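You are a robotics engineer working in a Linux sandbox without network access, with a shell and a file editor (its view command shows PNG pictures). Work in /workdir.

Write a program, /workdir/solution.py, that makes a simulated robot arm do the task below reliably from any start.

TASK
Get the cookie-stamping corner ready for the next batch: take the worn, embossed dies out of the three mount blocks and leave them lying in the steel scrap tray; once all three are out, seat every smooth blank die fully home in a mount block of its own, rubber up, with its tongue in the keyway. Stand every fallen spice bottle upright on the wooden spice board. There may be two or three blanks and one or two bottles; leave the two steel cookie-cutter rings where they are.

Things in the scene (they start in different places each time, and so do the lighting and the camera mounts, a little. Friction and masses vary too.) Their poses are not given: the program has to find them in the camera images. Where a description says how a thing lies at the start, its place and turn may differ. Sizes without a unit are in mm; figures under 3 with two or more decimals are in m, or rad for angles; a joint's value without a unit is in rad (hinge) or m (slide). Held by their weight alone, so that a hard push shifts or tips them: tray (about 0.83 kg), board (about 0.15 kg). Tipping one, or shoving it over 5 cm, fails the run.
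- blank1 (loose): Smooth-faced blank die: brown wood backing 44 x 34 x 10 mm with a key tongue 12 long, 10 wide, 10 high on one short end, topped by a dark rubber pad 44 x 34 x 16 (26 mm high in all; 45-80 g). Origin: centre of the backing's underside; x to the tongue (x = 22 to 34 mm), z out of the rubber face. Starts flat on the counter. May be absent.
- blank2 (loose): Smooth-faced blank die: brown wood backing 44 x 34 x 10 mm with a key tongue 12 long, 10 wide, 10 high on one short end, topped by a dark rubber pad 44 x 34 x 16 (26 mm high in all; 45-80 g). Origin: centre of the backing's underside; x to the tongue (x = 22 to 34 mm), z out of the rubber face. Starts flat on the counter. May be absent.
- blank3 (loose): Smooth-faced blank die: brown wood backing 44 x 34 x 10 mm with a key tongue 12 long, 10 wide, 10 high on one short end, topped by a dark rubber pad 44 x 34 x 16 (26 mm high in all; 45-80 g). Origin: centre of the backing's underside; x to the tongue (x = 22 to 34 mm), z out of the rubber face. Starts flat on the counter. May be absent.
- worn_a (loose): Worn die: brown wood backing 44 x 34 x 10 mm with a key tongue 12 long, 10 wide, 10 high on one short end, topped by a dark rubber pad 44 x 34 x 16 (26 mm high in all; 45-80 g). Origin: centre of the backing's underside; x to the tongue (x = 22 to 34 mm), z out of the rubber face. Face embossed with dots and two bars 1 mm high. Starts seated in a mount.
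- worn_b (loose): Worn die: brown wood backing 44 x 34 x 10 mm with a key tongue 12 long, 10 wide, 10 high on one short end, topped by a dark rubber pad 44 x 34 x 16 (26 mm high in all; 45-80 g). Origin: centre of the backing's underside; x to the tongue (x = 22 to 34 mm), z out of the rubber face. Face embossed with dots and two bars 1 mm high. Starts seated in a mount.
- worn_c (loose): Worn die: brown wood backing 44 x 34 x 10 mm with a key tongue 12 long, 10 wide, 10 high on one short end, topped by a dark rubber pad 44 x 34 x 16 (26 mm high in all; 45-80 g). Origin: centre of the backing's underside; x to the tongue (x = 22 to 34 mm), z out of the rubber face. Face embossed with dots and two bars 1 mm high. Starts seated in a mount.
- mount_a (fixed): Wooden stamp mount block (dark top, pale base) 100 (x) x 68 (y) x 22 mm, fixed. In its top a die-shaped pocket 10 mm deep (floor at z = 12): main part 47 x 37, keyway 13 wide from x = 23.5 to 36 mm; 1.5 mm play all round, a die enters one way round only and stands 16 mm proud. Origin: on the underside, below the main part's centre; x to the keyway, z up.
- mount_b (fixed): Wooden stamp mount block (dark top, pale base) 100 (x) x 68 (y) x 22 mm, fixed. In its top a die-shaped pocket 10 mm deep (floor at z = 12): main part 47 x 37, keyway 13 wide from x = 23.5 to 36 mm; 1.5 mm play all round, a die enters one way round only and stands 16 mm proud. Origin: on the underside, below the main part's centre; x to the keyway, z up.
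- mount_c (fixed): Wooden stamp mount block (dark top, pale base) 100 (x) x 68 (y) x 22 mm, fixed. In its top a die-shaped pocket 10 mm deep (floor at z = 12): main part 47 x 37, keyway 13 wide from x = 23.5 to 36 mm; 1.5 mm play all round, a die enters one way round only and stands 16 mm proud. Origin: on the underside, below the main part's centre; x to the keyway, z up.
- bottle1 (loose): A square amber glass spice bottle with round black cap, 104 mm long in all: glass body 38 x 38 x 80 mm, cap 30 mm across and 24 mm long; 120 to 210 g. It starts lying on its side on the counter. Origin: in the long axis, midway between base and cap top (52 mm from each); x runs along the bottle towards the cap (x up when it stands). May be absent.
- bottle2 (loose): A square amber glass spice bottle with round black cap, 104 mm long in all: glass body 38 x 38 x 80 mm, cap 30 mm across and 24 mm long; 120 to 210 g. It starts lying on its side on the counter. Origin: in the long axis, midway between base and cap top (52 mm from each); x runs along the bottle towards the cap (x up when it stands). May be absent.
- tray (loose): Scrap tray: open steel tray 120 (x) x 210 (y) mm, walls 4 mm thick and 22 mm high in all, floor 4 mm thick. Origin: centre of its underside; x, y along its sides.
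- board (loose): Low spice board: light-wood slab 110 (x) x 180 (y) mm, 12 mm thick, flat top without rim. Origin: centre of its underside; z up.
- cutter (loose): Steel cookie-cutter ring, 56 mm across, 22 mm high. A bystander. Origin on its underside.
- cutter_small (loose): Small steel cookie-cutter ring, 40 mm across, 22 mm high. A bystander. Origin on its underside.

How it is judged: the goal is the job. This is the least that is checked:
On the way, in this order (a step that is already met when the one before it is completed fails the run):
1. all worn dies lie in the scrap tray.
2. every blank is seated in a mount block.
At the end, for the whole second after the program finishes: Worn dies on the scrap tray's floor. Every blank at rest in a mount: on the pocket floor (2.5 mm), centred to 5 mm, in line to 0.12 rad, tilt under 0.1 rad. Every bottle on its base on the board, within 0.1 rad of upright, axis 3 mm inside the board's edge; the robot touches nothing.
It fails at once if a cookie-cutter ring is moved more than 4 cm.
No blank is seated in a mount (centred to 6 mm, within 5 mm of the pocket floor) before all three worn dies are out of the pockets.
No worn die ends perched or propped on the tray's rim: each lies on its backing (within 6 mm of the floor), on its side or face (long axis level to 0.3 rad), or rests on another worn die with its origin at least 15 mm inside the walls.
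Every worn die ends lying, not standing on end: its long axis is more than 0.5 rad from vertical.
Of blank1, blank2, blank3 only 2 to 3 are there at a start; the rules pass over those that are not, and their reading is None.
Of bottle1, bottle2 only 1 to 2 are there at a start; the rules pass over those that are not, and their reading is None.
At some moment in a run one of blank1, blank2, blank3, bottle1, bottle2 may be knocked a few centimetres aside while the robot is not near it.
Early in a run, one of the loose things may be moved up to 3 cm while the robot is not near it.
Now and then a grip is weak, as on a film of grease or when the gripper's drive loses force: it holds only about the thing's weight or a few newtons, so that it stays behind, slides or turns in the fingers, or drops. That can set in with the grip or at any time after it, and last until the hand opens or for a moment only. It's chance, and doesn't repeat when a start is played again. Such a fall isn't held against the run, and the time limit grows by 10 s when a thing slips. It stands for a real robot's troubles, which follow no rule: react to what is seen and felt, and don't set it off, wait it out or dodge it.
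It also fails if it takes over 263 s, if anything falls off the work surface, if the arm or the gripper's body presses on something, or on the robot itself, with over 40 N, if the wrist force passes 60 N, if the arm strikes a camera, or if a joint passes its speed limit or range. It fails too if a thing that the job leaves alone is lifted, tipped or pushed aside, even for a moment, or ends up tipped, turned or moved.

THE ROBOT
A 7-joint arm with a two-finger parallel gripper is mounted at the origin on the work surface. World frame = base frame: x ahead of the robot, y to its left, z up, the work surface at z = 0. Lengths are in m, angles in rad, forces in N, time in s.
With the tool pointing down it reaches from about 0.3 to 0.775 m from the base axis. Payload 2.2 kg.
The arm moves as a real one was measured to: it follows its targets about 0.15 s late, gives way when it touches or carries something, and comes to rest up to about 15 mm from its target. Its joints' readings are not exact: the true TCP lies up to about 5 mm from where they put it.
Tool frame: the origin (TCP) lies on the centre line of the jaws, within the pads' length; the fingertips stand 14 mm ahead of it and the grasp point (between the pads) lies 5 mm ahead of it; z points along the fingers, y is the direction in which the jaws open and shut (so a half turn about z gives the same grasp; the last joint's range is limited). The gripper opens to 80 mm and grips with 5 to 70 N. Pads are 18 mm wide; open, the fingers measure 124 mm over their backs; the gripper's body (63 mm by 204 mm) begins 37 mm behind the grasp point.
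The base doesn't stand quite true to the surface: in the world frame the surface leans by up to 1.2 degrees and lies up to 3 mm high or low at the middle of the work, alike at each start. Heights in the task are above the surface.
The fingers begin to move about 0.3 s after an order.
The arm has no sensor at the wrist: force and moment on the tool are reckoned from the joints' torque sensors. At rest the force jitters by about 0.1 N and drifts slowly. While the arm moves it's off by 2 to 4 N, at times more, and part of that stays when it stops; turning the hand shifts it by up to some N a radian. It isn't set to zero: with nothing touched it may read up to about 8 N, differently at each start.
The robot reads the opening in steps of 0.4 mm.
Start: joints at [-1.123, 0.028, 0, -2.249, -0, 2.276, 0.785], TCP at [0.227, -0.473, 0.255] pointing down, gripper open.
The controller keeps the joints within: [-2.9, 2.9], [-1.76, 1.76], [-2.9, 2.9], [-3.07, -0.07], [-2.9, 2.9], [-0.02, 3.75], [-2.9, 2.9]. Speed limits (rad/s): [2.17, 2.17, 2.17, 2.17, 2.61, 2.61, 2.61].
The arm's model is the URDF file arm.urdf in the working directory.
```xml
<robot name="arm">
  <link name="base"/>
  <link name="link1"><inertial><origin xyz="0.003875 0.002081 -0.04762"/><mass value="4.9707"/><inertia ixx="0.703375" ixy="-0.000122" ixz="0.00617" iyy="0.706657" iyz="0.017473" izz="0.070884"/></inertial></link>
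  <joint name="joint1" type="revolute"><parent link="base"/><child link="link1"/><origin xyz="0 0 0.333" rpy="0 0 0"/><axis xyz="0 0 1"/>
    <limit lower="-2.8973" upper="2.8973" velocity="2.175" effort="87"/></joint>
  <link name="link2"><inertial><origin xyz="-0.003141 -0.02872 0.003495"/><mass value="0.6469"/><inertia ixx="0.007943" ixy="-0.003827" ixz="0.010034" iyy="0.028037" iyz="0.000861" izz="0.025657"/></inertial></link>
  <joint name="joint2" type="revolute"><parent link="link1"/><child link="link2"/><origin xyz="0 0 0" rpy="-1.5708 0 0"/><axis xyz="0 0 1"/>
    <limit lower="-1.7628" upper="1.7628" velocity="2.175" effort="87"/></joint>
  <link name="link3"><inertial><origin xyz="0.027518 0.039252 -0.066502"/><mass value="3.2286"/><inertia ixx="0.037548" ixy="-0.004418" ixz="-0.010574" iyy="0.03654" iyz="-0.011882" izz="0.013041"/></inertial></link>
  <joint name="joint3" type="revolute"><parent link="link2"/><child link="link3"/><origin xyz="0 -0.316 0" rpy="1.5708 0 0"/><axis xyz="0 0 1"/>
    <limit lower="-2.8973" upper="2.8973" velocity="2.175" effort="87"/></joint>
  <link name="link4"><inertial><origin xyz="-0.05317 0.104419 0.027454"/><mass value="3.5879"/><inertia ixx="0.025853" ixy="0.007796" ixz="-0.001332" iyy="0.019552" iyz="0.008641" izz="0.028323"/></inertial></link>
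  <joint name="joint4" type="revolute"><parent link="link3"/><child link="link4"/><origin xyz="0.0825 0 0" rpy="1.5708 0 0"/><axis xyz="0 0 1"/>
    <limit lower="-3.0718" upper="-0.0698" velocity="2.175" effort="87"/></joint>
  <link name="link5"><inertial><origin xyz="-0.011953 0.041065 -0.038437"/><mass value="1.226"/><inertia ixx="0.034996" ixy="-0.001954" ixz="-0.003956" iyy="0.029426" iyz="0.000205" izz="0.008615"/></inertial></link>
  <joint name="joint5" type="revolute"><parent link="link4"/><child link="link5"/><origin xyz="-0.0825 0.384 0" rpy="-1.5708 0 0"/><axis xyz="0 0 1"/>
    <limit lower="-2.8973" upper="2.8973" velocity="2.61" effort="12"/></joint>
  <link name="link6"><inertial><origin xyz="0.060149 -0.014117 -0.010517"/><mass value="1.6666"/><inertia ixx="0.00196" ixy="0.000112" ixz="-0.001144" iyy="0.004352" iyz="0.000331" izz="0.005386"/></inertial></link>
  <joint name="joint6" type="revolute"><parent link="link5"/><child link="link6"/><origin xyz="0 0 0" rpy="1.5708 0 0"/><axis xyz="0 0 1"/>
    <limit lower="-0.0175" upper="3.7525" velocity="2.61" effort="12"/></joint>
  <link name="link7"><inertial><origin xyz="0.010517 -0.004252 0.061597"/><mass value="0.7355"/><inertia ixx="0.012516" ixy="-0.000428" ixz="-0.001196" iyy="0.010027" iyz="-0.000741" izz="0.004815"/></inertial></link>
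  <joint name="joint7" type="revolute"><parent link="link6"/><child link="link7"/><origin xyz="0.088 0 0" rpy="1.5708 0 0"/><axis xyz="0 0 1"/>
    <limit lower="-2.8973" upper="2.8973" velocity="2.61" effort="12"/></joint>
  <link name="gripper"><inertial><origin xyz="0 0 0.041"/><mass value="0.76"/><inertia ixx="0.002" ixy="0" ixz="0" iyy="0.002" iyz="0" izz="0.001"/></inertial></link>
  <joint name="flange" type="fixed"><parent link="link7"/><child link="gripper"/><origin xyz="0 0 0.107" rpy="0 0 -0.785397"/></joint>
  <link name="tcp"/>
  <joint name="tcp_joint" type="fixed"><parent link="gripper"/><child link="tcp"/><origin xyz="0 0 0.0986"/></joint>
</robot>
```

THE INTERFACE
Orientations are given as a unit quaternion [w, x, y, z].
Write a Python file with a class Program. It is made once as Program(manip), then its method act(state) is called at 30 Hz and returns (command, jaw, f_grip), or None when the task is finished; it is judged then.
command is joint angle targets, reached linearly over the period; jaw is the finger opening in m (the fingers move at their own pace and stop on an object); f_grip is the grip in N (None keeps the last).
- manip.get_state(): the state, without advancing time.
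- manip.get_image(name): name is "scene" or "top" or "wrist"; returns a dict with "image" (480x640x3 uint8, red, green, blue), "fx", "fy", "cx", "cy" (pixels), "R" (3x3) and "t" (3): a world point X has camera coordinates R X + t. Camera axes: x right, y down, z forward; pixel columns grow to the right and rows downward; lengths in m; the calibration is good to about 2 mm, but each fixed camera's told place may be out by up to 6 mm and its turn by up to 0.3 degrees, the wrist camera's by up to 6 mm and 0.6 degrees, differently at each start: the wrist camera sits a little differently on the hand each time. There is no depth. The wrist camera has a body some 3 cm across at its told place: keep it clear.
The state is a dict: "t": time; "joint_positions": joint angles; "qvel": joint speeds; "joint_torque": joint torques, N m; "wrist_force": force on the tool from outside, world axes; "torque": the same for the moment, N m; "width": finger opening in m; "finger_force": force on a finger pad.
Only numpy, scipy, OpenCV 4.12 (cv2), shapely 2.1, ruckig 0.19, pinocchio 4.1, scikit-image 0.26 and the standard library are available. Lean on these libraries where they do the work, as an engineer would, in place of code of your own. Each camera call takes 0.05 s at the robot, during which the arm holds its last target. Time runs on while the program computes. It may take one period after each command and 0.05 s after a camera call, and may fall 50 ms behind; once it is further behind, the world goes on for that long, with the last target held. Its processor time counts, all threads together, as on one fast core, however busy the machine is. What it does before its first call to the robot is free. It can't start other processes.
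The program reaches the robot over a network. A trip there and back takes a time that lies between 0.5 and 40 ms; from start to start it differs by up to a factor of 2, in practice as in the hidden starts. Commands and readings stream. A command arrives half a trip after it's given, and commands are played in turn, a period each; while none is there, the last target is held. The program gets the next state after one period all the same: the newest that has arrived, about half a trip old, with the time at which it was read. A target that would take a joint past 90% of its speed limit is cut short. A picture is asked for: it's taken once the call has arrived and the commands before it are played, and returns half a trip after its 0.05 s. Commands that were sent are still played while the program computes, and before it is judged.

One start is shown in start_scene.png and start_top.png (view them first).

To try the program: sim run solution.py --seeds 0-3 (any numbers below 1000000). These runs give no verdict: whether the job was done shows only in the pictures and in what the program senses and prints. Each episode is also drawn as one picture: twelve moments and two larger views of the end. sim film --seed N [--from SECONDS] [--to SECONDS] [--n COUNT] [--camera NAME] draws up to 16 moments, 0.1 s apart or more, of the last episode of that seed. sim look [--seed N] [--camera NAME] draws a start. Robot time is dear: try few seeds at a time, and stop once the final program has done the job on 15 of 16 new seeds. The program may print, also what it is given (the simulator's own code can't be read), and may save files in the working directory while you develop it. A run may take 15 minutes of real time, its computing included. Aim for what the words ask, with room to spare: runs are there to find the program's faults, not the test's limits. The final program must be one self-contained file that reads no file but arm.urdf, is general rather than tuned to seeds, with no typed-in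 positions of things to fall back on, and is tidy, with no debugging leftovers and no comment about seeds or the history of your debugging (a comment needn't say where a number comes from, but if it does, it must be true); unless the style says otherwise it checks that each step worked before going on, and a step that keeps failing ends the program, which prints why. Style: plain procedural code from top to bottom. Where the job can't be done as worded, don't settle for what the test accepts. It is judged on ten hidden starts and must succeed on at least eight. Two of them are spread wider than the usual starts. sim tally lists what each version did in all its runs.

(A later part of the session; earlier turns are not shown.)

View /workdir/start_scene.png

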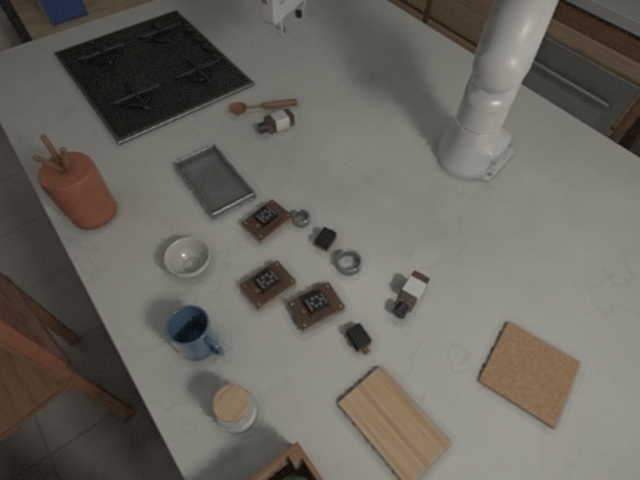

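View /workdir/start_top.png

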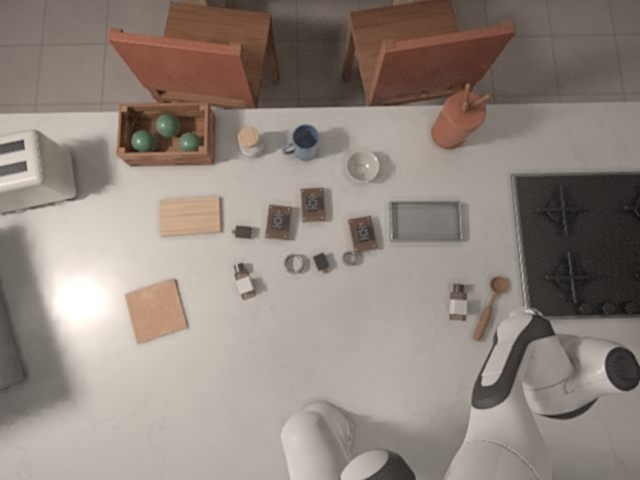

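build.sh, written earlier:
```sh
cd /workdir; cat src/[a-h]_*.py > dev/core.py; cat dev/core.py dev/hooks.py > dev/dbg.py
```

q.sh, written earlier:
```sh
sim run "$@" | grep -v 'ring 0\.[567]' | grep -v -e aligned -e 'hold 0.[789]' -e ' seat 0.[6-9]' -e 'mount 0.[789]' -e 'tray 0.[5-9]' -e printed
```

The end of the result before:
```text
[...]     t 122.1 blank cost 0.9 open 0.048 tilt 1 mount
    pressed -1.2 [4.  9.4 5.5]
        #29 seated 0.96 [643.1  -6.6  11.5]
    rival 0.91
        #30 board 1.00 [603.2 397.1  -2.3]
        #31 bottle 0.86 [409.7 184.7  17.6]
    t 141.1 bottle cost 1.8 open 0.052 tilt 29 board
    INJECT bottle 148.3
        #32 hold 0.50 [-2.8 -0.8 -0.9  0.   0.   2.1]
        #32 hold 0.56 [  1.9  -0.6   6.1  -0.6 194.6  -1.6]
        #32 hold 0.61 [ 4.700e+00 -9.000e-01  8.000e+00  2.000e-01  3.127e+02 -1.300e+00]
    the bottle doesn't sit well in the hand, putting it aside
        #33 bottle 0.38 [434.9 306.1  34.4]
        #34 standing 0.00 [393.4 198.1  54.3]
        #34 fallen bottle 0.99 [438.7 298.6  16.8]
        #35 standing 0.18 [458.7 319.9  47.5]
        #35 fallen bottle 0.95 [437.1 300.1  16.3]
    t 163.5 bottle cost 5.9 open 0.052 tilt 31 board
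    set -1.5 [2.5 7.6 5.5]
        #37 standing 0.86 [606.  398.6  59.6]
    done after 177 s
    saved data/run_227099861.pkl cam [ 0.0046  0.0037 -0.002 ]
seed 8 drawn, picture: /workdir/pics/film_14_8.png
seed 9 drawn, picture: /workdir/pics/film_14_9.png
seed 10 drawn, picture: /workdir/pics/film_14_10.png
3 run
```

```bash
cd /workdir; wc -l src/*; cat src/a_head.py src/b_arm.py src/c_models.py
```

```bash
cd /workdir; cat src/d_fit.py src/e_survey.py
```

```bash
cd /workdir; cat src/f_plan.py src/g_look.py
```

```bash
cd /workdir; cat src/h_task.py; cat dev/hooks.py dev/inject.py dev/sheet.py dev/q.sh dev/build.sh dev/ed.py
```

```text
   75 src/a_head.py
  144 src/b_arm.py
  111 src/c_models.py
  174 src/d_fit.py
  150 src/e_survey.py
  175 src/f_plan.py
  264 src/g_look.py
  461 src/h_task.py
 1554 total
"""Gets the cookie-stamping corner ready: worn dies into the tray, blanks into the mounts, bottles onto the board.

The top camera finds the things roughly. Before each step the wrist camera measures them by fitting the edges of
solid models, and after each step it checks the result. Functions that take robot time are generators that yield
one command per period. Poses are 4 x 4 matrices; lengths are in metres unless marked as mm.
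"""
from collections import deque
from itertools import chain, islice, product
from types import SimpleNamespace

import cv2
import numpy as np
import pinocchio as pin
from scipy.spatial import ConvexHull, cKDTree

cv2.setNumThreads(1)

MM = 0.001
PERIOD = 1 / 30
X, Y, Z = np.eye(3)

robot = SimpleNamespace()   # latest readings, the tracker's state and the wrist camera's calibration
world = SimpleNamespace()   # what is known of the counter and the things on it


class Thing(SimpleNamespace):
    __eq__ = object.__eq__


class Failure(Exception):
    """A step keeps failing, which ends the program."""


class Retry(Exception):
    """One attempt at a step went wrong."""


# ---------------------------------------------------------------- poses

def shift(x=0.0, y=0.0, z=0.0):
    pose = np.eye(4)
    pose[:3, 3] = x, y, z
    return pose


def turn(axis, angle=1.0):
    pose = np.eye(4)
    pose[:3, :3] = pin.exp3(np.asarray(axis, float) * angle)
    return pose


def inverse(pose):
    return np.linalg.inv(pose)


def apply(pose, points):
    return points @ pose[:3, :3].T + pose[:3, 3]


def raised(pose, height):
    return shift(z=height) @ pose


def heading(pose):
    return np.arctan2(pose[1, 0], pose[0, 0])


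def distance(a, b):
    return np.linalg.norm(a[:3, 3] - b[:3, 3])


def angle_between(a, b):
    return np.linalg.norm(pin.log3(a[:3, :3].T @ b[:3, :3]))


# ---------------------------------------------------------------- arm

ARM = pin.buildModelFromUrdf("arm.urdf")
ARM_DATA = ARM.createData()
TCP = ARM.getFrameId("tcp")
Q_LOW = ARM.lowerPositionLimit + 0.08
Q_HIGH = ARM.upperPositionLimit - 0.08
POINTING_DOWN = turn(X, np.pi)

# The arm's servo as springs and dampers in tool and joint space plus dry friction, fitted to recorded motion.
TOOL_STIFFNESS = np.array([530, 530, 530, 13, 13, 13])
TOOL_DAMPING = np.array([30, 30, 30, 2.2, 2.2, 2.2])
JOINT_STIFFNESS = np.array([32, 30, 37, 43, 53, 26, 16])
JOINT_DAMPING = np.array([4.1, 6.5, 4.1, 6.4, 5.5, 2.3, 1.6])
JOINT_FRICTION = np.array([0.67, 0.8, 0.58, 0.93, 1.1, 1.05, 0.6])
JOINT_BIAS = np.array([0, -0.8, 0.1, 0.45, 0.1, -0.2, 0])
LOAD_LIMIT = np.array([1.5, 3, 1.5, 2.5, 1, 1, 0.6])
DELAY = 3   # periods


def forward(q):
    pin.framesForwardKinematics(ARM, ARM_DATA, q)
    return ARM_DATA.oMf[TCP].homogeneous


def jacobian(q):
    return pin.computeFrameJacobian(ARM, ARM_DATA, q, TCP, pin.LOCAL_WORLD_ALIGNED)


def pose_error(goal, pose):
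    return np.r_[goal[:3, 3] - pose[:3, 3], pin.log3(goal[:3, :3] @ pose[:3, :3].T)]


def solve_near(goal, q, steps=8):
    """Joints near q that reach the goal; joints close to a limit are made to move less."""
    for _ in range(steps):
        error = pose_error(goal, forward(q))
        if np.abs(error).max() < 1e-6:
            break
        J = jacobian(q)
        JW = J * np.clip(np.minimum(q - Q_LOW, Q_HIGH - q) / 0.4, 0.03, 1)
        step = JW.T @ np.linalg.solve(JW @ J.T + 1e-6 * np.eye(6), error)
        q = np.clip(q + step / max(1, np.abs(step).max() / 0.4), Q_LOW, Q_HIGH)
    return q


def reaches(q, goal):
    return np.abs(pose_error(goal, forward(q))).max() < 2e-4


def solve(goal):
    """Elbow-up joints that reach the goal, or None."""
    wrist = goal[:3, 3] - 0.2 * goal[:3, 2]
    seed = np.array([np.arctan2(wrist[1], wrist[0]), 0.3, 0, -2.1, 0, 2.4, 0])
    relative = forward(seed)[:3, :3].T @ goal[:3, :3]
    twist = np.arctan2(relative[1, 0] - relative[0, 1], relative[0, 0] + relative[1, 1])
    for last in (twist, -twist) if abs(twist) > 2.4 else (twist,):
        seed[6] = np.clip(last, -2.5, 2.5)
        q = solve_near(goal, seed, 25)
        if reaches(q, goal) and abs(q[2]) < 1.0:
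            return q
    return None


def tool():
    return forward(robot.state["joint_positions"])


def tick(q, speed=np.zeros(7), acceleration=np.zeros(7), touching=False):
    """Sends one command that makes the arm follow q in spite of its lag and friction.

    When touching, the error is not integrated, so the arm stays soft.
    """
    robot.q = q
    robot.sent.append((q, speed))
    due, due_speed = robot.sent[0]
    J = jacobian(q)
    stiffness = J.T * TOOL_STIFFNESS @ J + np.diag(JOINT_STIFFNESS)
    damping = J.T * TOOL_DAMPING @ J + np.diag(JOINT_DAMPING)
    robot.friction += (np.sign(speed) * JOINT_FRICTION - robot.friction) * np.minimum(1, np.abs(speed) / 0.02)
    if not touching:
        error = due - robot.state["joint_positions"]
        calm = 1 / (1 + (np.abs(due_speed).max() / 0.25) ** 2)
        stuck = np.abs(robot.state["qvel"]) < 0.003
        robot.friction += 3 * PERIOD * stuck * calm * np.clip(error / 0.003, -1, 1) * JOINT_FRICTION
        robot.friction = np.clip(robot.friction, -JOINT_FRICTION, JOINT_FRICTION)
        robot.load = np.clip(robot.load + PERIOD * calm * stiffness @ error, -LOAD_LIMIT, LOAD_LIMIT)
    inertia = pin.rnea(ARM, ARM_DATA, q, speed, acceleration) - pin.computeGeneralizedGravity(ARM, ARM_DATA, q)
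    torque = damping @ speed + inertia + robot.friction + robot.load + JOINT_BIAS
    command = np.clip(q + np.linalg.solve(stiffness, torque), ARM.lowerPositionLimit + 0.02, ARM.upperPositionLimit - 0.02)
    robot.state = yield command, robot.jaw, robot.grip


def wait(seconds, touching=False):
    for _ in range(round(seconds / PERIOD)):
        yield from tick(robot.q, touching=touching)


def settle(tolerance=0.7 * MM, limit=1.2):
    """Waits until the tool is at rest where it was sent."""
    for count in range(round(limit / PERIOD)):
        yield from tick(robot.q)
        error = pose_error(forward(robot.q), tool())
        still = np.abs(robot.state["qvel"]).max() < 0.02
        if count >= DELAY and still and np.linalg.norm(error[:3]) < tolerance and np.linalg.norm(error[3:]) < 12 * tolerance:
            return


def line_to(q_goal, speed, turn_speed):
    """Joint samples, one a period, that take the tool along a straight line with a minimum-jerk profile."""
    q_start = robot.q
    start, goal = forward(q_start), forward(q_goal)
    length, sweep = distance(start, goal), np.abs(q_goal - q_start).max()
    duration = max(0.3, 1.875 * length / speed, 1.875 * sweep / turn_speed, np.sqrt(4 * length), np.sqrt(sweep))
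    for _ in range(2):
        u = np.linspace(0, 1, int(duration / PERIOD) + 2)
        path = []
        for s in 10 * u ** 3 - 15 * u ** 4 + 6 * u ** 5:
            q = q_start + s * (q_goal - q_start)
            pose = forward(q)
            pose[:3, 3] = start[:3, 3] + s * (goal[:3, 3] - start[:3, 3])
            path.append(solve_near(pose, q))
        excess = np.abs(np.diff(path, axis=0)).max() / PERIOD / turn_speed
        if excess < 1.03:
            break
        duration *= min(excess, 3)
    return np.array(path)


def move(goal, q_goal=None, speed=0.6, turn_speed=1.5, touching=False, stop=None):
    """Moves the tool straight to the goal. Returns False if stop() ended the move early."""
    if q_goal is None:
        q_goal = solve_near(goal, robot.q, 30)
        if not reaches(q_goal, goal):
            raise Retry("a pose is out of reach")
    path = line_to(q_goal, speed, turn_speed)
    speeds = np.gradient(path, PERIOD, axis=0)
    for q, v, a in zip(path, speeds, np.gradient(speeds, PERIOD, axis=0)):
        yield from tick(q, v, a, touching)
        if stop is not None and stop():
            return False
    return True


# ---------------------------------------------------------------- solid models

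# Looks relative to the counter: log brightness and warmth (log of red over blue). Steel mirrors its surroundings.
LOOKS = {"counter": (0, 0), "rubber": (-1.3, 0), "emboss": (-0.4, 0), "backing": (-0.5, 0.7), "walnut": (-0.9, 0.35),
         "beech": (-0.15, 0.5), "brass": (-0.1, 0.8), "amber": (-0.7, 0.6), "label": (0.05, 0), "cap": (-1.0, 0),
         "steel": (np.nan, np.nan)}


def block(material, x, y, z):
    return material, np.array(list(product(x, y, z))) * MM


def disc(material, radius, z, centre=(0, 0), sides=12):
    angles = np.arange(sides) * 2 * np.pi / sides
    rim = [(centre[0] + radius * np.cos(a), centre[1] + radius * np.sin(a), h) for a in angles for h in z]
    return material, np.array(rim) * MM


def solid(parts, spacing):
    """A model made of convex parts: their planes, and points along their edges about spacing mm apart."""
    planes, points, tangents = [], [], []
    for _, corners in parts:
        faces = np.unique(ConvexHull(corners).equations.round(7) + 0.0, axis=0)
        planes.append(faces)
        on_face = (np.abs(corners @ faces[:, :3].T + faces[:, 3]) < 1e-6).astype(int)
        for i, j in zip(*np.nonzero(np.triu(on_face @ on_face.T == 2, 1))):
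            edge = corners[j] - corners[i]
            count = max(1, round(np.linalg.norm(edge) / (spacing * MM)))
            points += [corners[i] + edge * (k + 0.5) / count for k in range(count)]
            tangents += [edge / np.linalg.norm(edge)] * count
    return SimpleNamespace(planes=np.vstack(planes), first=np.cumsum([0] + [len(p) for p in planes[:-1]]),
                           looks=np.array([LOOKS[m] for m, _ in parts] + [LOOKS["counter"]], float),
                           shiny=parts[0][0] == "steel",
                           parts=[c for _, c in parts], corners=np.vstack([c for _, c in parts]),
                           points=np.array(points), tangents=np.array(tangents))


def cast(model, origin, rays):
    """For each ray, how far along it the model is hit and which part that is (-1 for none)."""
    slope = rays @ model.planes[:, :3].T
    slope[slope == 0] = 1e-12
    along = -(model.planes[:, :3] @ origin + model.planes[:, 3]) / slope
    enter = np.maximum.reduceat(np.where(slope < 0, along, 0), model.first, axis=1)
    leave = np.minimum.reduceat(np.where(slope > 0, along, np.inf), model.first, axis=1)
    enter[enter > leave] = np.inf
    nearest = enter.min(axis=1)
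    return nearest, np.where(np.isfinite(nearest), enter.argmin(axis=1), -1)


DIE_PARTS = [block("rubber", (-21.8, 21.8), (-16.8, 16.8), (10, 26)), block("backing", (-22, 22), (-17, 17), (0, 10)),
             block("backing", (22, 34), (-5, 5), (0, 10))]
EMBOSSING = ([block("emboss", (x - 1.6, x + 1.6), (-13, 13), (26, 27)) for x in (-17, 17)]
             + [disc("emboss", 3.4, (26, 27), (10 * np.cos(a), 10 * np.sin(a)), 8) for a in np.arange(6) * np.pi / 3])
MOUNT_PARTS = ([block("beech", (-50, 50), (-34, 34), (0, 12)), block("walnut", (-50, -23.5), (-34, 34), (12, 22)),
                block("walnut", (36, 50), (-34, 34), (12, 22))]
               + [block("walnut", (-23.5, 23.5), (18.5 * s, 34 * s), (12, 22)) for s in (-1, 1)]
               + [block("walnut", (23.5, 36), (6.5 * s, 34 * s), (12, 22)) for s in (-1, 1)]
               + [disc("brass", 3, (22, 22.6), centre) for centre in product((-43, 43), (-27, 27))])
SEAT = shift(z=12 * MM)   # a seated die in its mount's frame


def lifted(parts, height):
    return [(material, corners + height * MM * Z) for material, corners in parts]


def with_edges(model, wanted):
    """The model with only those edge points for which wanted(points, tangents) holds."""
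    keep = wanted(model.points, model.tangents)
    model.points, model.tangents = model.points[keep], model.tangents[keep]
    return model


def against_anything(model):
    """The model for use where what lies behind it may be darker or paler than it is."""
    return SimpleNamespace(**{**vars(model), "looks": np.vstack([model.looks[:-1], LOOKS["steel"]])})


MOVABLE = ("blank", "worn", "bottle")
RINGS = ("ring", "small ring")
HAND_FRONT = block("label", (-21, 21), (-102, 102), (-60, -33))
MODELS = {
    "blank": solid(DIE_PARTS, 2),
    "worn": solid(DIE_PARTS + EMBOSSING, 2.5),
    "mount": solid(MOUNT_PARTS, 4),
    "loaded mount": solid(MOUNT_PARTS + lifted(DIE_PARTS + EMBOSSING, 12), 4),
    "seated blank": against_anything(solid([DIE_PARTS[0], block("backing", (22, 34), (-5, 5), (9.8, 10))], 2)),
    "bottle": solid([block("amber", (-51.7, 27.1), (-18.6, 18.6), (-18.6, 18.6)),
                     block("label", (-34.3, 5.5), (-19.4, 19.4), (-19.4, 19.4)),
                     ("cap", disc("cap", 14.4, (27.1, 51.5), sides=24)[1][:, ::-1])], 3),
    "cap top": solid([("cap", disc("cap", 14.6, (51.4, 51.6), sides=48)[1][:, ::-1])], 3),
    "board": solid([block("beech", (-55, 55), (-90, 90), (0, 12))], 5),
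    "tray": solid([block("steel", (-56, 56), (-101, 101), (0, 4))]
                  + [block("steel", (56 * s, 60 * s), (-105, 105), (0, 22)) for s in (-1, 1)]
                  + [block("steel", (-56, 56), (101 * s, 105 * s), (0, 22)) for s in (-1, 1)], 8),
    "ring": solid([disc("steel", 28, (0, 22), sides=24)], 8),
    "small ring": solid([disc("steel", 20, (0, 22), sides=24)], 8),
}


def finger_parts(width):
    """The pad, the tip behind it and the shank of both fingers, in the tool frame."""
    parts = []
    for side in (-1, 1):
        pad, neck, tip, back, root = side * (width / MM / 2 + np.array([0, 7.8, 9.1, 14, 25]))
        shank = np.vstack([block("label", (-8.5, 8.5), (neck, back), (-4,))[1],
                           block("label", (-10, 10), (tip, root), (-35,))[1]])
        parts += [block("rubber", (-8.5, 8.5), (pad, tip), (-4, 10.7)),
                  block("label", (-8.5, 8.5), (tip, back), (-4, 10.7)), ("label", shank)]
    return parts
```

```text
# ---------------------------------------------------------------- fitting models to pictures

TO_LOOKS = np.float32([[1 / 3, 1], [1 / 3, 0], [1 / 3, -1]])   # from log red, green, blue


def to_picture(shot, pose):
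    """A smoothed camera image, with the camera's pose in the world."""
    colours = cv2.GaussianBlur(shot["image"].astype(np.float32), (0, 0), 0.8) + 12
    sample = np.log(colours[::8, ::8]).reshape(-1, 3) @ TO_LOOKS
    tint = np.percentile(sample[sample[:, 0] >= np.median(sample[:, 0]), 1], 30)   # the counter's warmth in this light
    return SimpleNamespace(colours=colours, tint=tint, pose=pose, blockers=[],
                           focal=np.array([shot["fx"], shot["fy"]]), centre=np.array([shot["cx"], shot["cy"]]))


def told_pose(shot):
    view = np.eye(4)
    view[:3, :3], view[:3, 3] = shot["R"], shot["t"]
    return inverse(view)


def wrist_picture(*blockers):
    """A wrist picture in which edges hidden by the fingers or by the given (model, pose) pairs are passed over."""
    shot = robot.manip.get_image("wrist")
    hand = told_pose(shot) @ inverse(robot.told_camera)
    picture = to_picture(shot, hand @ robot.camera)
    picture.hand = hand
    picture.blockers = [(solid(finger_parts(robot.state["width"]) + [HAND_FRONT], 50), hand), *blockers]
    return picture


def project(picture, points):
    """Pixels of points given in the camera's frame."""
    return points[..., :2] / np.maximum(points[..., 2:], 0.01) * picture.focal + picture.centre


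def visible_edges(picture, model, pose, border=4):
    """The model's edge points that should show, their normals in the image and the change of looks across them."""
    to_camera = inverse(picture.pose) @ pose
    to_model = inverse(to_camera)
    seen = apply(to_camera, model.points)
    pixels = project(picture, seen)
    along = project(picture, seen + 1e-4 * model.tangents @ to_camera[:3, :3].T) - pixels
    normals = along[:, ::-1] * (1, -1) / (np.linalg.norm(along, axis=1, keepdims=True) + 1e-12)
    keep = np.all((pixels > border) & (pixels < (639 - border, 479 - border)), axis=1) & (seen[:, 2] > 0.02)
    keep &= cast(model, to_model[:3, 3], seen @ to_model[:3, :3].T)[0] > 0.997
    points, pixels, normals = model.points[keep], pixels[keep], normals[keep]
    near, far = [[parts_at(picture, model, pose, pixels + side * gap * normals) for side in (1, -1)] for gap in (1, 2.5)]
    change = model.looks[far[0]] - model.looks[far[1]]
    keep = ~(np.linalg.norm(change, axis=1) < 0.25) & ~(np.abs(model.looks[near[0]] - model.looks[near[1]]).sum(axis=1) == 0)
    keep &= (near[0] != near[1]) | model.shiny
    keep &= ~blocked(picture, pixels + 4 * normals) & ~blocked(picture, pixels - 4 * normals)
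    # Edges seen end on or one behind the other would count many times over.
    keep = np.flatnonzero(keep)[np.sort(np.unique((pixels[keep] // 4) @ (1, 1000), return_index=True)[1])]
    return points[keep], normals[keep], change[keep] / np.linalg.norm(change[keep], axis=1, keepdims=True)


def parts_at(picture, model, pose, pixels):
    """Which of the model's parts shows at each pixel (-1 for none)."""
    camera = inverse(pose) @ picture.pose
    rays = np.c_[(pixels - picture.centre) / picture.focal, np.ones(len(pixels))]
    return cast(model, camera[:3, 3], rays @ camera[:3, :3].T)[1]


def blocked(picture, pixels):
    hidden = np.zeros(len(pixels), bool)
    for model, pose in picture.blockers:
        hidden |= parts_at(picture, model, pose, pixels) >= 0
    return hidden


def colour_match(picture, model, pose):
    """From 0 to 1, how well the faces are warm where they should be wood or amber and neutral elsewhere."""
    corners = project(picture, apply(inverse(picture.pose) @ pose, model.corners)).clip(0, (639, 479))
    pixels = np.stack(np.meshgrid(*np.linspace(corners.min(axis=0), corners.max(axis=0), 28).T), axis=2).reshape(-1, 2)
    parts = np.where(blocked(picture, pixels), -1, parts_at(picture, model, pose, pixels))
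    for step in ((2, 0), (-2, 0), (0, 2), (0, -2)):
        parts[parts_at(picture, model, pose, pixels + step) != parts] = -1
    warmth = np.log(picture.colours[np.int32(pixels[:, 1] + 0.5), np.int32(pixels[:, 0] + 0.5)]) @ TO_LOOKS[:, 1] - picture.tint
    shares = [np.mean(warmth[parts == k] > 0.08 if model.looks[k, 1] > 0 else warmth[parts == k] < 0.11)
              for k in range(len(model.parts)) if (parts == k).sum() > 6 and np.isfinite(model.looks[k, 1])]
    return min(1, min(shares, default=1) / 0.7)


def edge_strength(steps, change):
    """How strongly steps in the two channels look like the expected change; any step does where that is unknown."""
    return np.where(np.isnan(change[..., 0]), np.hypot(steps[..., 0], steps[..., 1]) - 0.015, (steps * change).sum(axis=-1))


def find_edges(picture, pixels, normals, change, reach):
    """Offset in pixels along each normal to the best matching edge, and its strength."""
    offsets = np.arange(-reach - 3, reach + 4.0)
    line = pixels[:, None] + offsets[:, None] * normals[:, None]
    beside = normals[:, None, ::-1] * (1, -1)
    profile = sum(cv2.remap(picture.colours, (line + k * beside).astype(np.float32), None, cv2.INTER_LINEAR,
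                            borderMode=cv2.BORDER_REPLICATE) for k in (-1.5, 0, 1.5)) / 3
    steps = profile[:, 2:] - profile[:, :-2]
    strength = edge_strength(steps / profile[:, 1:-1] @ TO_LOOKS, change[:, None])
    before, middle, after = strength[:, 1:-3], strength[:, 2:-2], strength[:, 3:-1]
    peaks = np.where((middle >= before) & (middle > after), np.maximum(middle, 0), 0)
    rows = np.arange(len(pixels))
    best = (np.sqrt(peaks) * np.exp(-0.7 * (offsets[3:-3] / reach) ** 2)).argmax(axis=1)
    # The exact place comes from steps scaled alike on both sides; log steps would lean towards the dark side.
    around = steps[rows[:, None], best[:, None] + np.arange(5)] / profile[rows, best + 3][:, None]
    mass = np.maximum(edge_strength(around @ TO_LOOKS, change[:, None]), 1e-6) ** 2
    return offsets[best + 3] + mass @ np.arange(-2, 3) / mass.sum(axis=1), peaks[rows, best]


def fit(picture, model, pose, freedom, reaches=(10, 6, 4, 3, 3), frame=np.eye(4)):
    """Refines a pose against the picture. Returns it with a score, mainly the share of expected edges that were found.

    freedom gives the spread of the first guess in shift along and turn about the axes of frame.
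    """
    moved = np.zeros(6)
    for reach in reaches:
        points, normals, change = visible_edges(picture, model, pose)
        if len(points) < 15:
            return pose, 0.0
        view = inverse(picture.pose)
        arms = points @ pose[:3, :3].T
        seen = apply(view, arms + pose[:3, 3])
        offsets, strength = find_edges(picture, project(picture, seen), normals, change, reach)
        scaled = normals * picture.focal / seen[:, 2:]
        pull = np.c_[scaled, -(scaled * seen[:, :2]).sum(axis=1) / seen[:, 2]] @ view[:3, :3]
        J = np.c_[pull @ frame[:3, :3], np.cross(arms, pull) @ frame[:3, :3]] * freedom
        step = np.zeros(6)
        for _ in range(5):
            weight = 0.3 * np.clip(strength / 0.12, 0, 1) / (1 + ((offsets - J @ step) / (0.3 * reach)) ** 2) ** 2
            step = np.linalg.solve(J.T * weight @ J + np.eye(6), J.T * weight @ offsets - moved)
        moved += step
        change_of_pose = (step * freedom).reshape(2, 3) @ frame[:3, :3].T
        place = pose[:3, 3] + change_of_pose[0]
        pose = turn(change_of_pose[1]) @ pose
        pose[:3, 3] = place
    found = np.mean(np.clip(strength / 0.06, 0, 1) * (np.abs(offsets - J @ step) < reach / 2))
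    return pose, found * (0.6 + 0.4 * colour_match(picture, model, pose))


def search(picture, model, poses, shifts, count=3):
    """The few best matches among the given poses, each tried at all the given shifts."""
    small = np.log(cv2.pyrDown(cv2.pyrDown(picture.colours))) @ TO_LOOKS
    slopes = np.stack([cv2.Sobel(small, cv2.CV_32F, dx, 1 - dx, scale=0.25) for dx in (1, 0)], axis=2)
    slopes = np.pad(slopes, ((1, 1), (1, 1), (0, 0), (0, 0))).reshape(-1, 2, 2)
    view = inverse(picture.pose)
    matches = []
    for pose in poses:
        points, normals, change = visible_edges(picture, model, pose, border=-60)
        if len(points) < 15:
            continue
        some = np.linspace(0, len(points) - 1, 70).astype(int)
        pixels = project(picture, apply(view @ pose, points[some]) + (shifts @ view[:3, :3].T)[:, None])
        cells = np.clip(pixels / 4 + 1.5, 0, (161, 121)).astype(int)
        slope = slopes[cells[..., 1] * 162 + cells[..., 0]]
        steps = slope[..., 0, :] * normals[some, :1] + slope[..., 1, :] * normals[some, 1:]
        scores = np.clip(edge_strength(steps, change[some]), -0.1, 0.25).mean(axis=1)
        matches.append((scores.max(), shift(*shifts[scores.argmax()]) @ pose))
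    return [pose for _, pose in sorted(matches, key=lambda match: -match[0])[:count]]


def grid(spread, step, first=X, second=Y):
    ticks = np.arange(-spread, spread + step / 2, step)
    return np.array([a * first + b * second for a, b in product(ticks, ticks)])


def spun(pose, angles, axis=Z):
    """The pose turned about a world axis through its own origin, by each of the angles."""
    place = shift(*pose[:3, 3])
    return [place @ turn(axis, angle) @ inverse(place) @ pose for angle in angles]


def best_fit(picture, model, poses, freedom, **options):
    return max([fit(picture, model, pose, freedom, **options) for pose in poses], key=lambda result: result[1],
               default=(None, 0.0))


# ---------------------------------------------------------------- survey with the top camera

CELL = 3 * MM
MAP_CORNER = np.array([0.15, -0.66])
MAP_CELLS = np.stack(np.meshgrid(np.arange(250), np.arange(440), indexing="ij"), axis=2) * CELL + MAP_CORNER
IN_REACH = np.abs(np.linalg.norm(MAP_CELLS, axis=2) - 0.54) < 0.26

# Seen from above: rectangles painted in turn (x from, x to, half width, looks), the margin of counter around them
# (all in mm), the height of the top, and the weight of warmth against brightness.
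OUTLINES = {
    "mount": ([(-50, 50, 34, LOOKS["walnut"]), (-22, 22, 17, (-1.1, 0))], 10, 0.022, 1.5),
    "board": ([(-55, 55, 90, LOOKS["beech"])], 10, 0.012, 3),
    "bottle": ([(-52, 28, 19, (-0.8, 0.3)), (-35, 6, 19, LOOKS["label"]), (28, 52, 15, LOOKS["cap"])], 3, 0.033, 3),
    "blank": ([(-22, 22, 17, LOOKS["rubber"]), (22, 33, 5, (-0.5, 0.4))], 10, 0.022, 1.5),
}


def overhead_map(picture, height):
    """The picture's looks on a level grid at the given height."""
    cells = np.dstack([MAP_CELLS, np.full(MAP_CELLS.shape[:2], height)])
    pixels = project(picture, apply(inverse(picture.pose), cells)).astype(np.float32)
    return np.log(cv2.remap(picture.colours, pixels, None, cv2.INTER_LINEAR, borderMode=cv2.BORDER_REPLICATE)) @ TO_LOOKS


def stencil(angle, radius):
    """Coordinates in mm, in a frame turned by the angle, of a square patch of map cells."""
    ticks = np.arange(-int(radius * MM / CELL), int(radius * MM / CELL) + 1) * CELL / MM
    x, y = np.meshgrid(ticks, ticks, indexing="ij")
    return x * np.cos(angle) + y * np.sin(angle), y * np.cos(angle) - x * np.sin(angle)


def correlate(image, template, window):
    """Normalised correlation within a window at each cell, marked down where the image is much fainter."""
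    window = (window / window.sum()).astype(np.float32)
    template = template - np.tensordot(window, template, 2)
    spread = float(np.tensordot(window, template ** 2, 2).sum())
    overlap, variance = 0, cv2.filter2D(image[0] ** 2 + image[1] ** 2, -1, window)
    for k, channel in enumerate(image):
        overlap += cv2.filter2D(channel, -1, (template[..., k] * window).astype(np.float32))
        variance -= cv2.filter2D(channel, -1, window) ** 2
    return overlap / np.sqrt(spread * (np.maximum(variance, 0) + 0.04 * spread))


def outline_scores(picture, kind, angles):
    rectangles, margin, height, warmth = OUTLINES[kind]
    weights = np.float32([1, warmth])
    image = cv2.split(overhead_map(picture, height) * weights)
    for angle in angles:
        x, y = stencil(angle, max(np.hypot(max(-r[0], r[1]), r[2]) for r in rectangles) + 1.4 * margin)
        template, window = np.zeros(x.shape + (2,)), np.zeros(x.shape)
        for start, end, half_width, looks in rectangles:
            inside = np.minimum(np.minimum(x - start, end - x), half_width - np.abs(y))
            template += np.clip(inside / 8 + 0.5, 0, 1)[..., None] * (looks * weights - template)
            window[inside > -margin] = 1
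        yield correlate(image, template, window)


def slopes_of(channel):
    return [cv2.Sobel(channel, cv2.CV_32F, dx, 1 - dx, scale=0.125) for dx in (0, 1)]


def tray_scores(picture, angles):
    """Edge strength along all four walls of the tray; steel has no looks of its own to go by."""
    slopes = slopes_of(overhead_map(picture, 0.015)[..., 0]) * ~covered(picture, world.things, 0.009)
    for angle in angles:
        x, y = stencil(angle, 125)
        score = 1
        for across, along, half, length, facing in ((x, y, 58, 100, angle), (y, x, 103, 55, angle + np.pi / 2)):
            strength = np.minimum(np.abs(slopes[0] * np.cos(facing) + slopes[1] * np.sin(facing)) / 0.08, 1)
            for side in (-1, 1):
                wall = ((np.abs(across - side * half) < 4) & (np.abs(along) < length)).astype(np.float32)
                score *= cv2.filter2D(strength.astype(np.float32), -1, wall / wall.sum()).clip(0) ** 0.25
        yield score


def covered(picture, things, margin):
    """Map cells that the things hide from the camera, widened by the margin."""
    mask = np.zeros(MAP_CELLS.shape[:2], np.uint8)
    eye = picture.pose[:3, 3]
    for thing in things:
        corners = apply(thing.pose, MODELS[thing.kind].corners)
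        shadow = eye[:2] + (corners[:, :2] - eye[:2]) * eye[2] / (eye[2] - corners[:, 2:])
        cv2.fillConvexPoly(mask, cv2.convexHull(np.int32(np.round((shadow - MAP_CORNER) / CELL))[:, ::-1].copy()), 1)
    return widened(mask, margin / CELL) > 0


def widened(image, radius):
    return cv2.dilate(image, cv2.getStructuringElement(cv2.MORPH_ELLIPSE, (2 * round(radius) + 1,) * 2))


def hidden_by_arm(picture):
    """Map cells behind the arm from the elbow on."""
    mask = np.zeros(MAP_CELLS.shape[:2], np.uint8)
    eye, hand = picture.pose[:3, 3], tool()[:3, 3]
    joints = np.array([ARM_DATA.oMi[k].translation for k in (4, 5, 7)] + [hand])
    cells = (eye[:2] + (joints[:, :2] - eye[:2]) * eye[2] / (eye[2] - joints[:, 2:]) - MAP_CORNER) / CELL
    cv2.polylines(mask, [np.int32(cells)[:, ::-1].copy()], False, 1, round(0.17 / CELL))
    return mask > 0


def sightings(picture, kind):
    """Yields (score, pose) for matches of a kind that lie clear of the known things, the best first."""
    count, span = {"tray": (36, np.pi), "mount": (18, np.pi), "board": (18, np.pi)}.get(kind, (24, 2 * np.pi))
    angles = np.arange(count) * span / count
    scores = np.array(list(tray_scores(picture, angles) if kind == "tray" else outline_scores(picture, kind, angles)))
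    best = scores.max(axis=0) * IN_REACH * ~picture.hidden
    while True:
        free = best * ~covered(picture, world.things, 0.012)
        cell = np.unravel_index(free.argmax(), free.shape)
        angle = angles[scores[:, cell[0], cell[1]].argmax()]
        pose = counter_at(*MAP_CELLS[cell]) @ shift(z=0.019 if kind == "bottle" else 0) @ turn(Z, angle)
        yield free[cell], pose
        best[np.linalg.norm(MAP_CELLS - MAP_CELLS[cell], axis=2) < 0.04] = 0


def map_clutter(picture):
    """Marks the coloured things that are no part of the job, and all other edges, which may be mere shadows."""
    looks = overhead_map(picture, 0)
    unknown = ~covered(picture, world.things, 0.018) & ~picture.hidden
    coloured = unknown & (np.abs(looks[..., 1] - np.median(looks[..., 1])) > 0.16)
    world.clutter = cv2.morphologyEx(np.uint8(coloured), cv2.MORPH_OPEN, np.ones((3, 3), np.uint8)) > 0
    world.edges = world.clutter | unknown & (np.hypot(*slopes_of(looks[..., 0])) > 0.045)


def top_picture():
    shot = robot.manip.get_image("top")
    picture = to_picture(shot, told_pose(shot))
    picture.hidden = hidden_by_arm(picture)
    return picture


def add_thing(kind, pose):
    thing = Thing(kind=kind, pose=pose, measured=False)
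    world.things.append(thing)
    return thing


def things_of(*kinds):
    return [thing for thing in world.things if thing.kind in kinds]


def counter_at(x, y):
    """The pose of the counter's surface at a place, from a plane through the heights measured so far."""
    spots = np.array(world.levels).reshape(-1, 3)
    A = np.c_[spots[:, 0] - 0.5, spots[:, 1], np.ones(len(spots))] / (2 * MM)
    slope_x, slope_y, middle = np.linalg.solve(A.T @ A + np.diag(1 / np.array([0.012, 0.012, 0.005]) ** 2),
                                               A.T @ spots[:, 2] / (2 * MM))
    return shift(x, y, middle + slope_x * (x - 0.5) + slope_y * y) @ turn((slope_y, -slope_x, 0))
```

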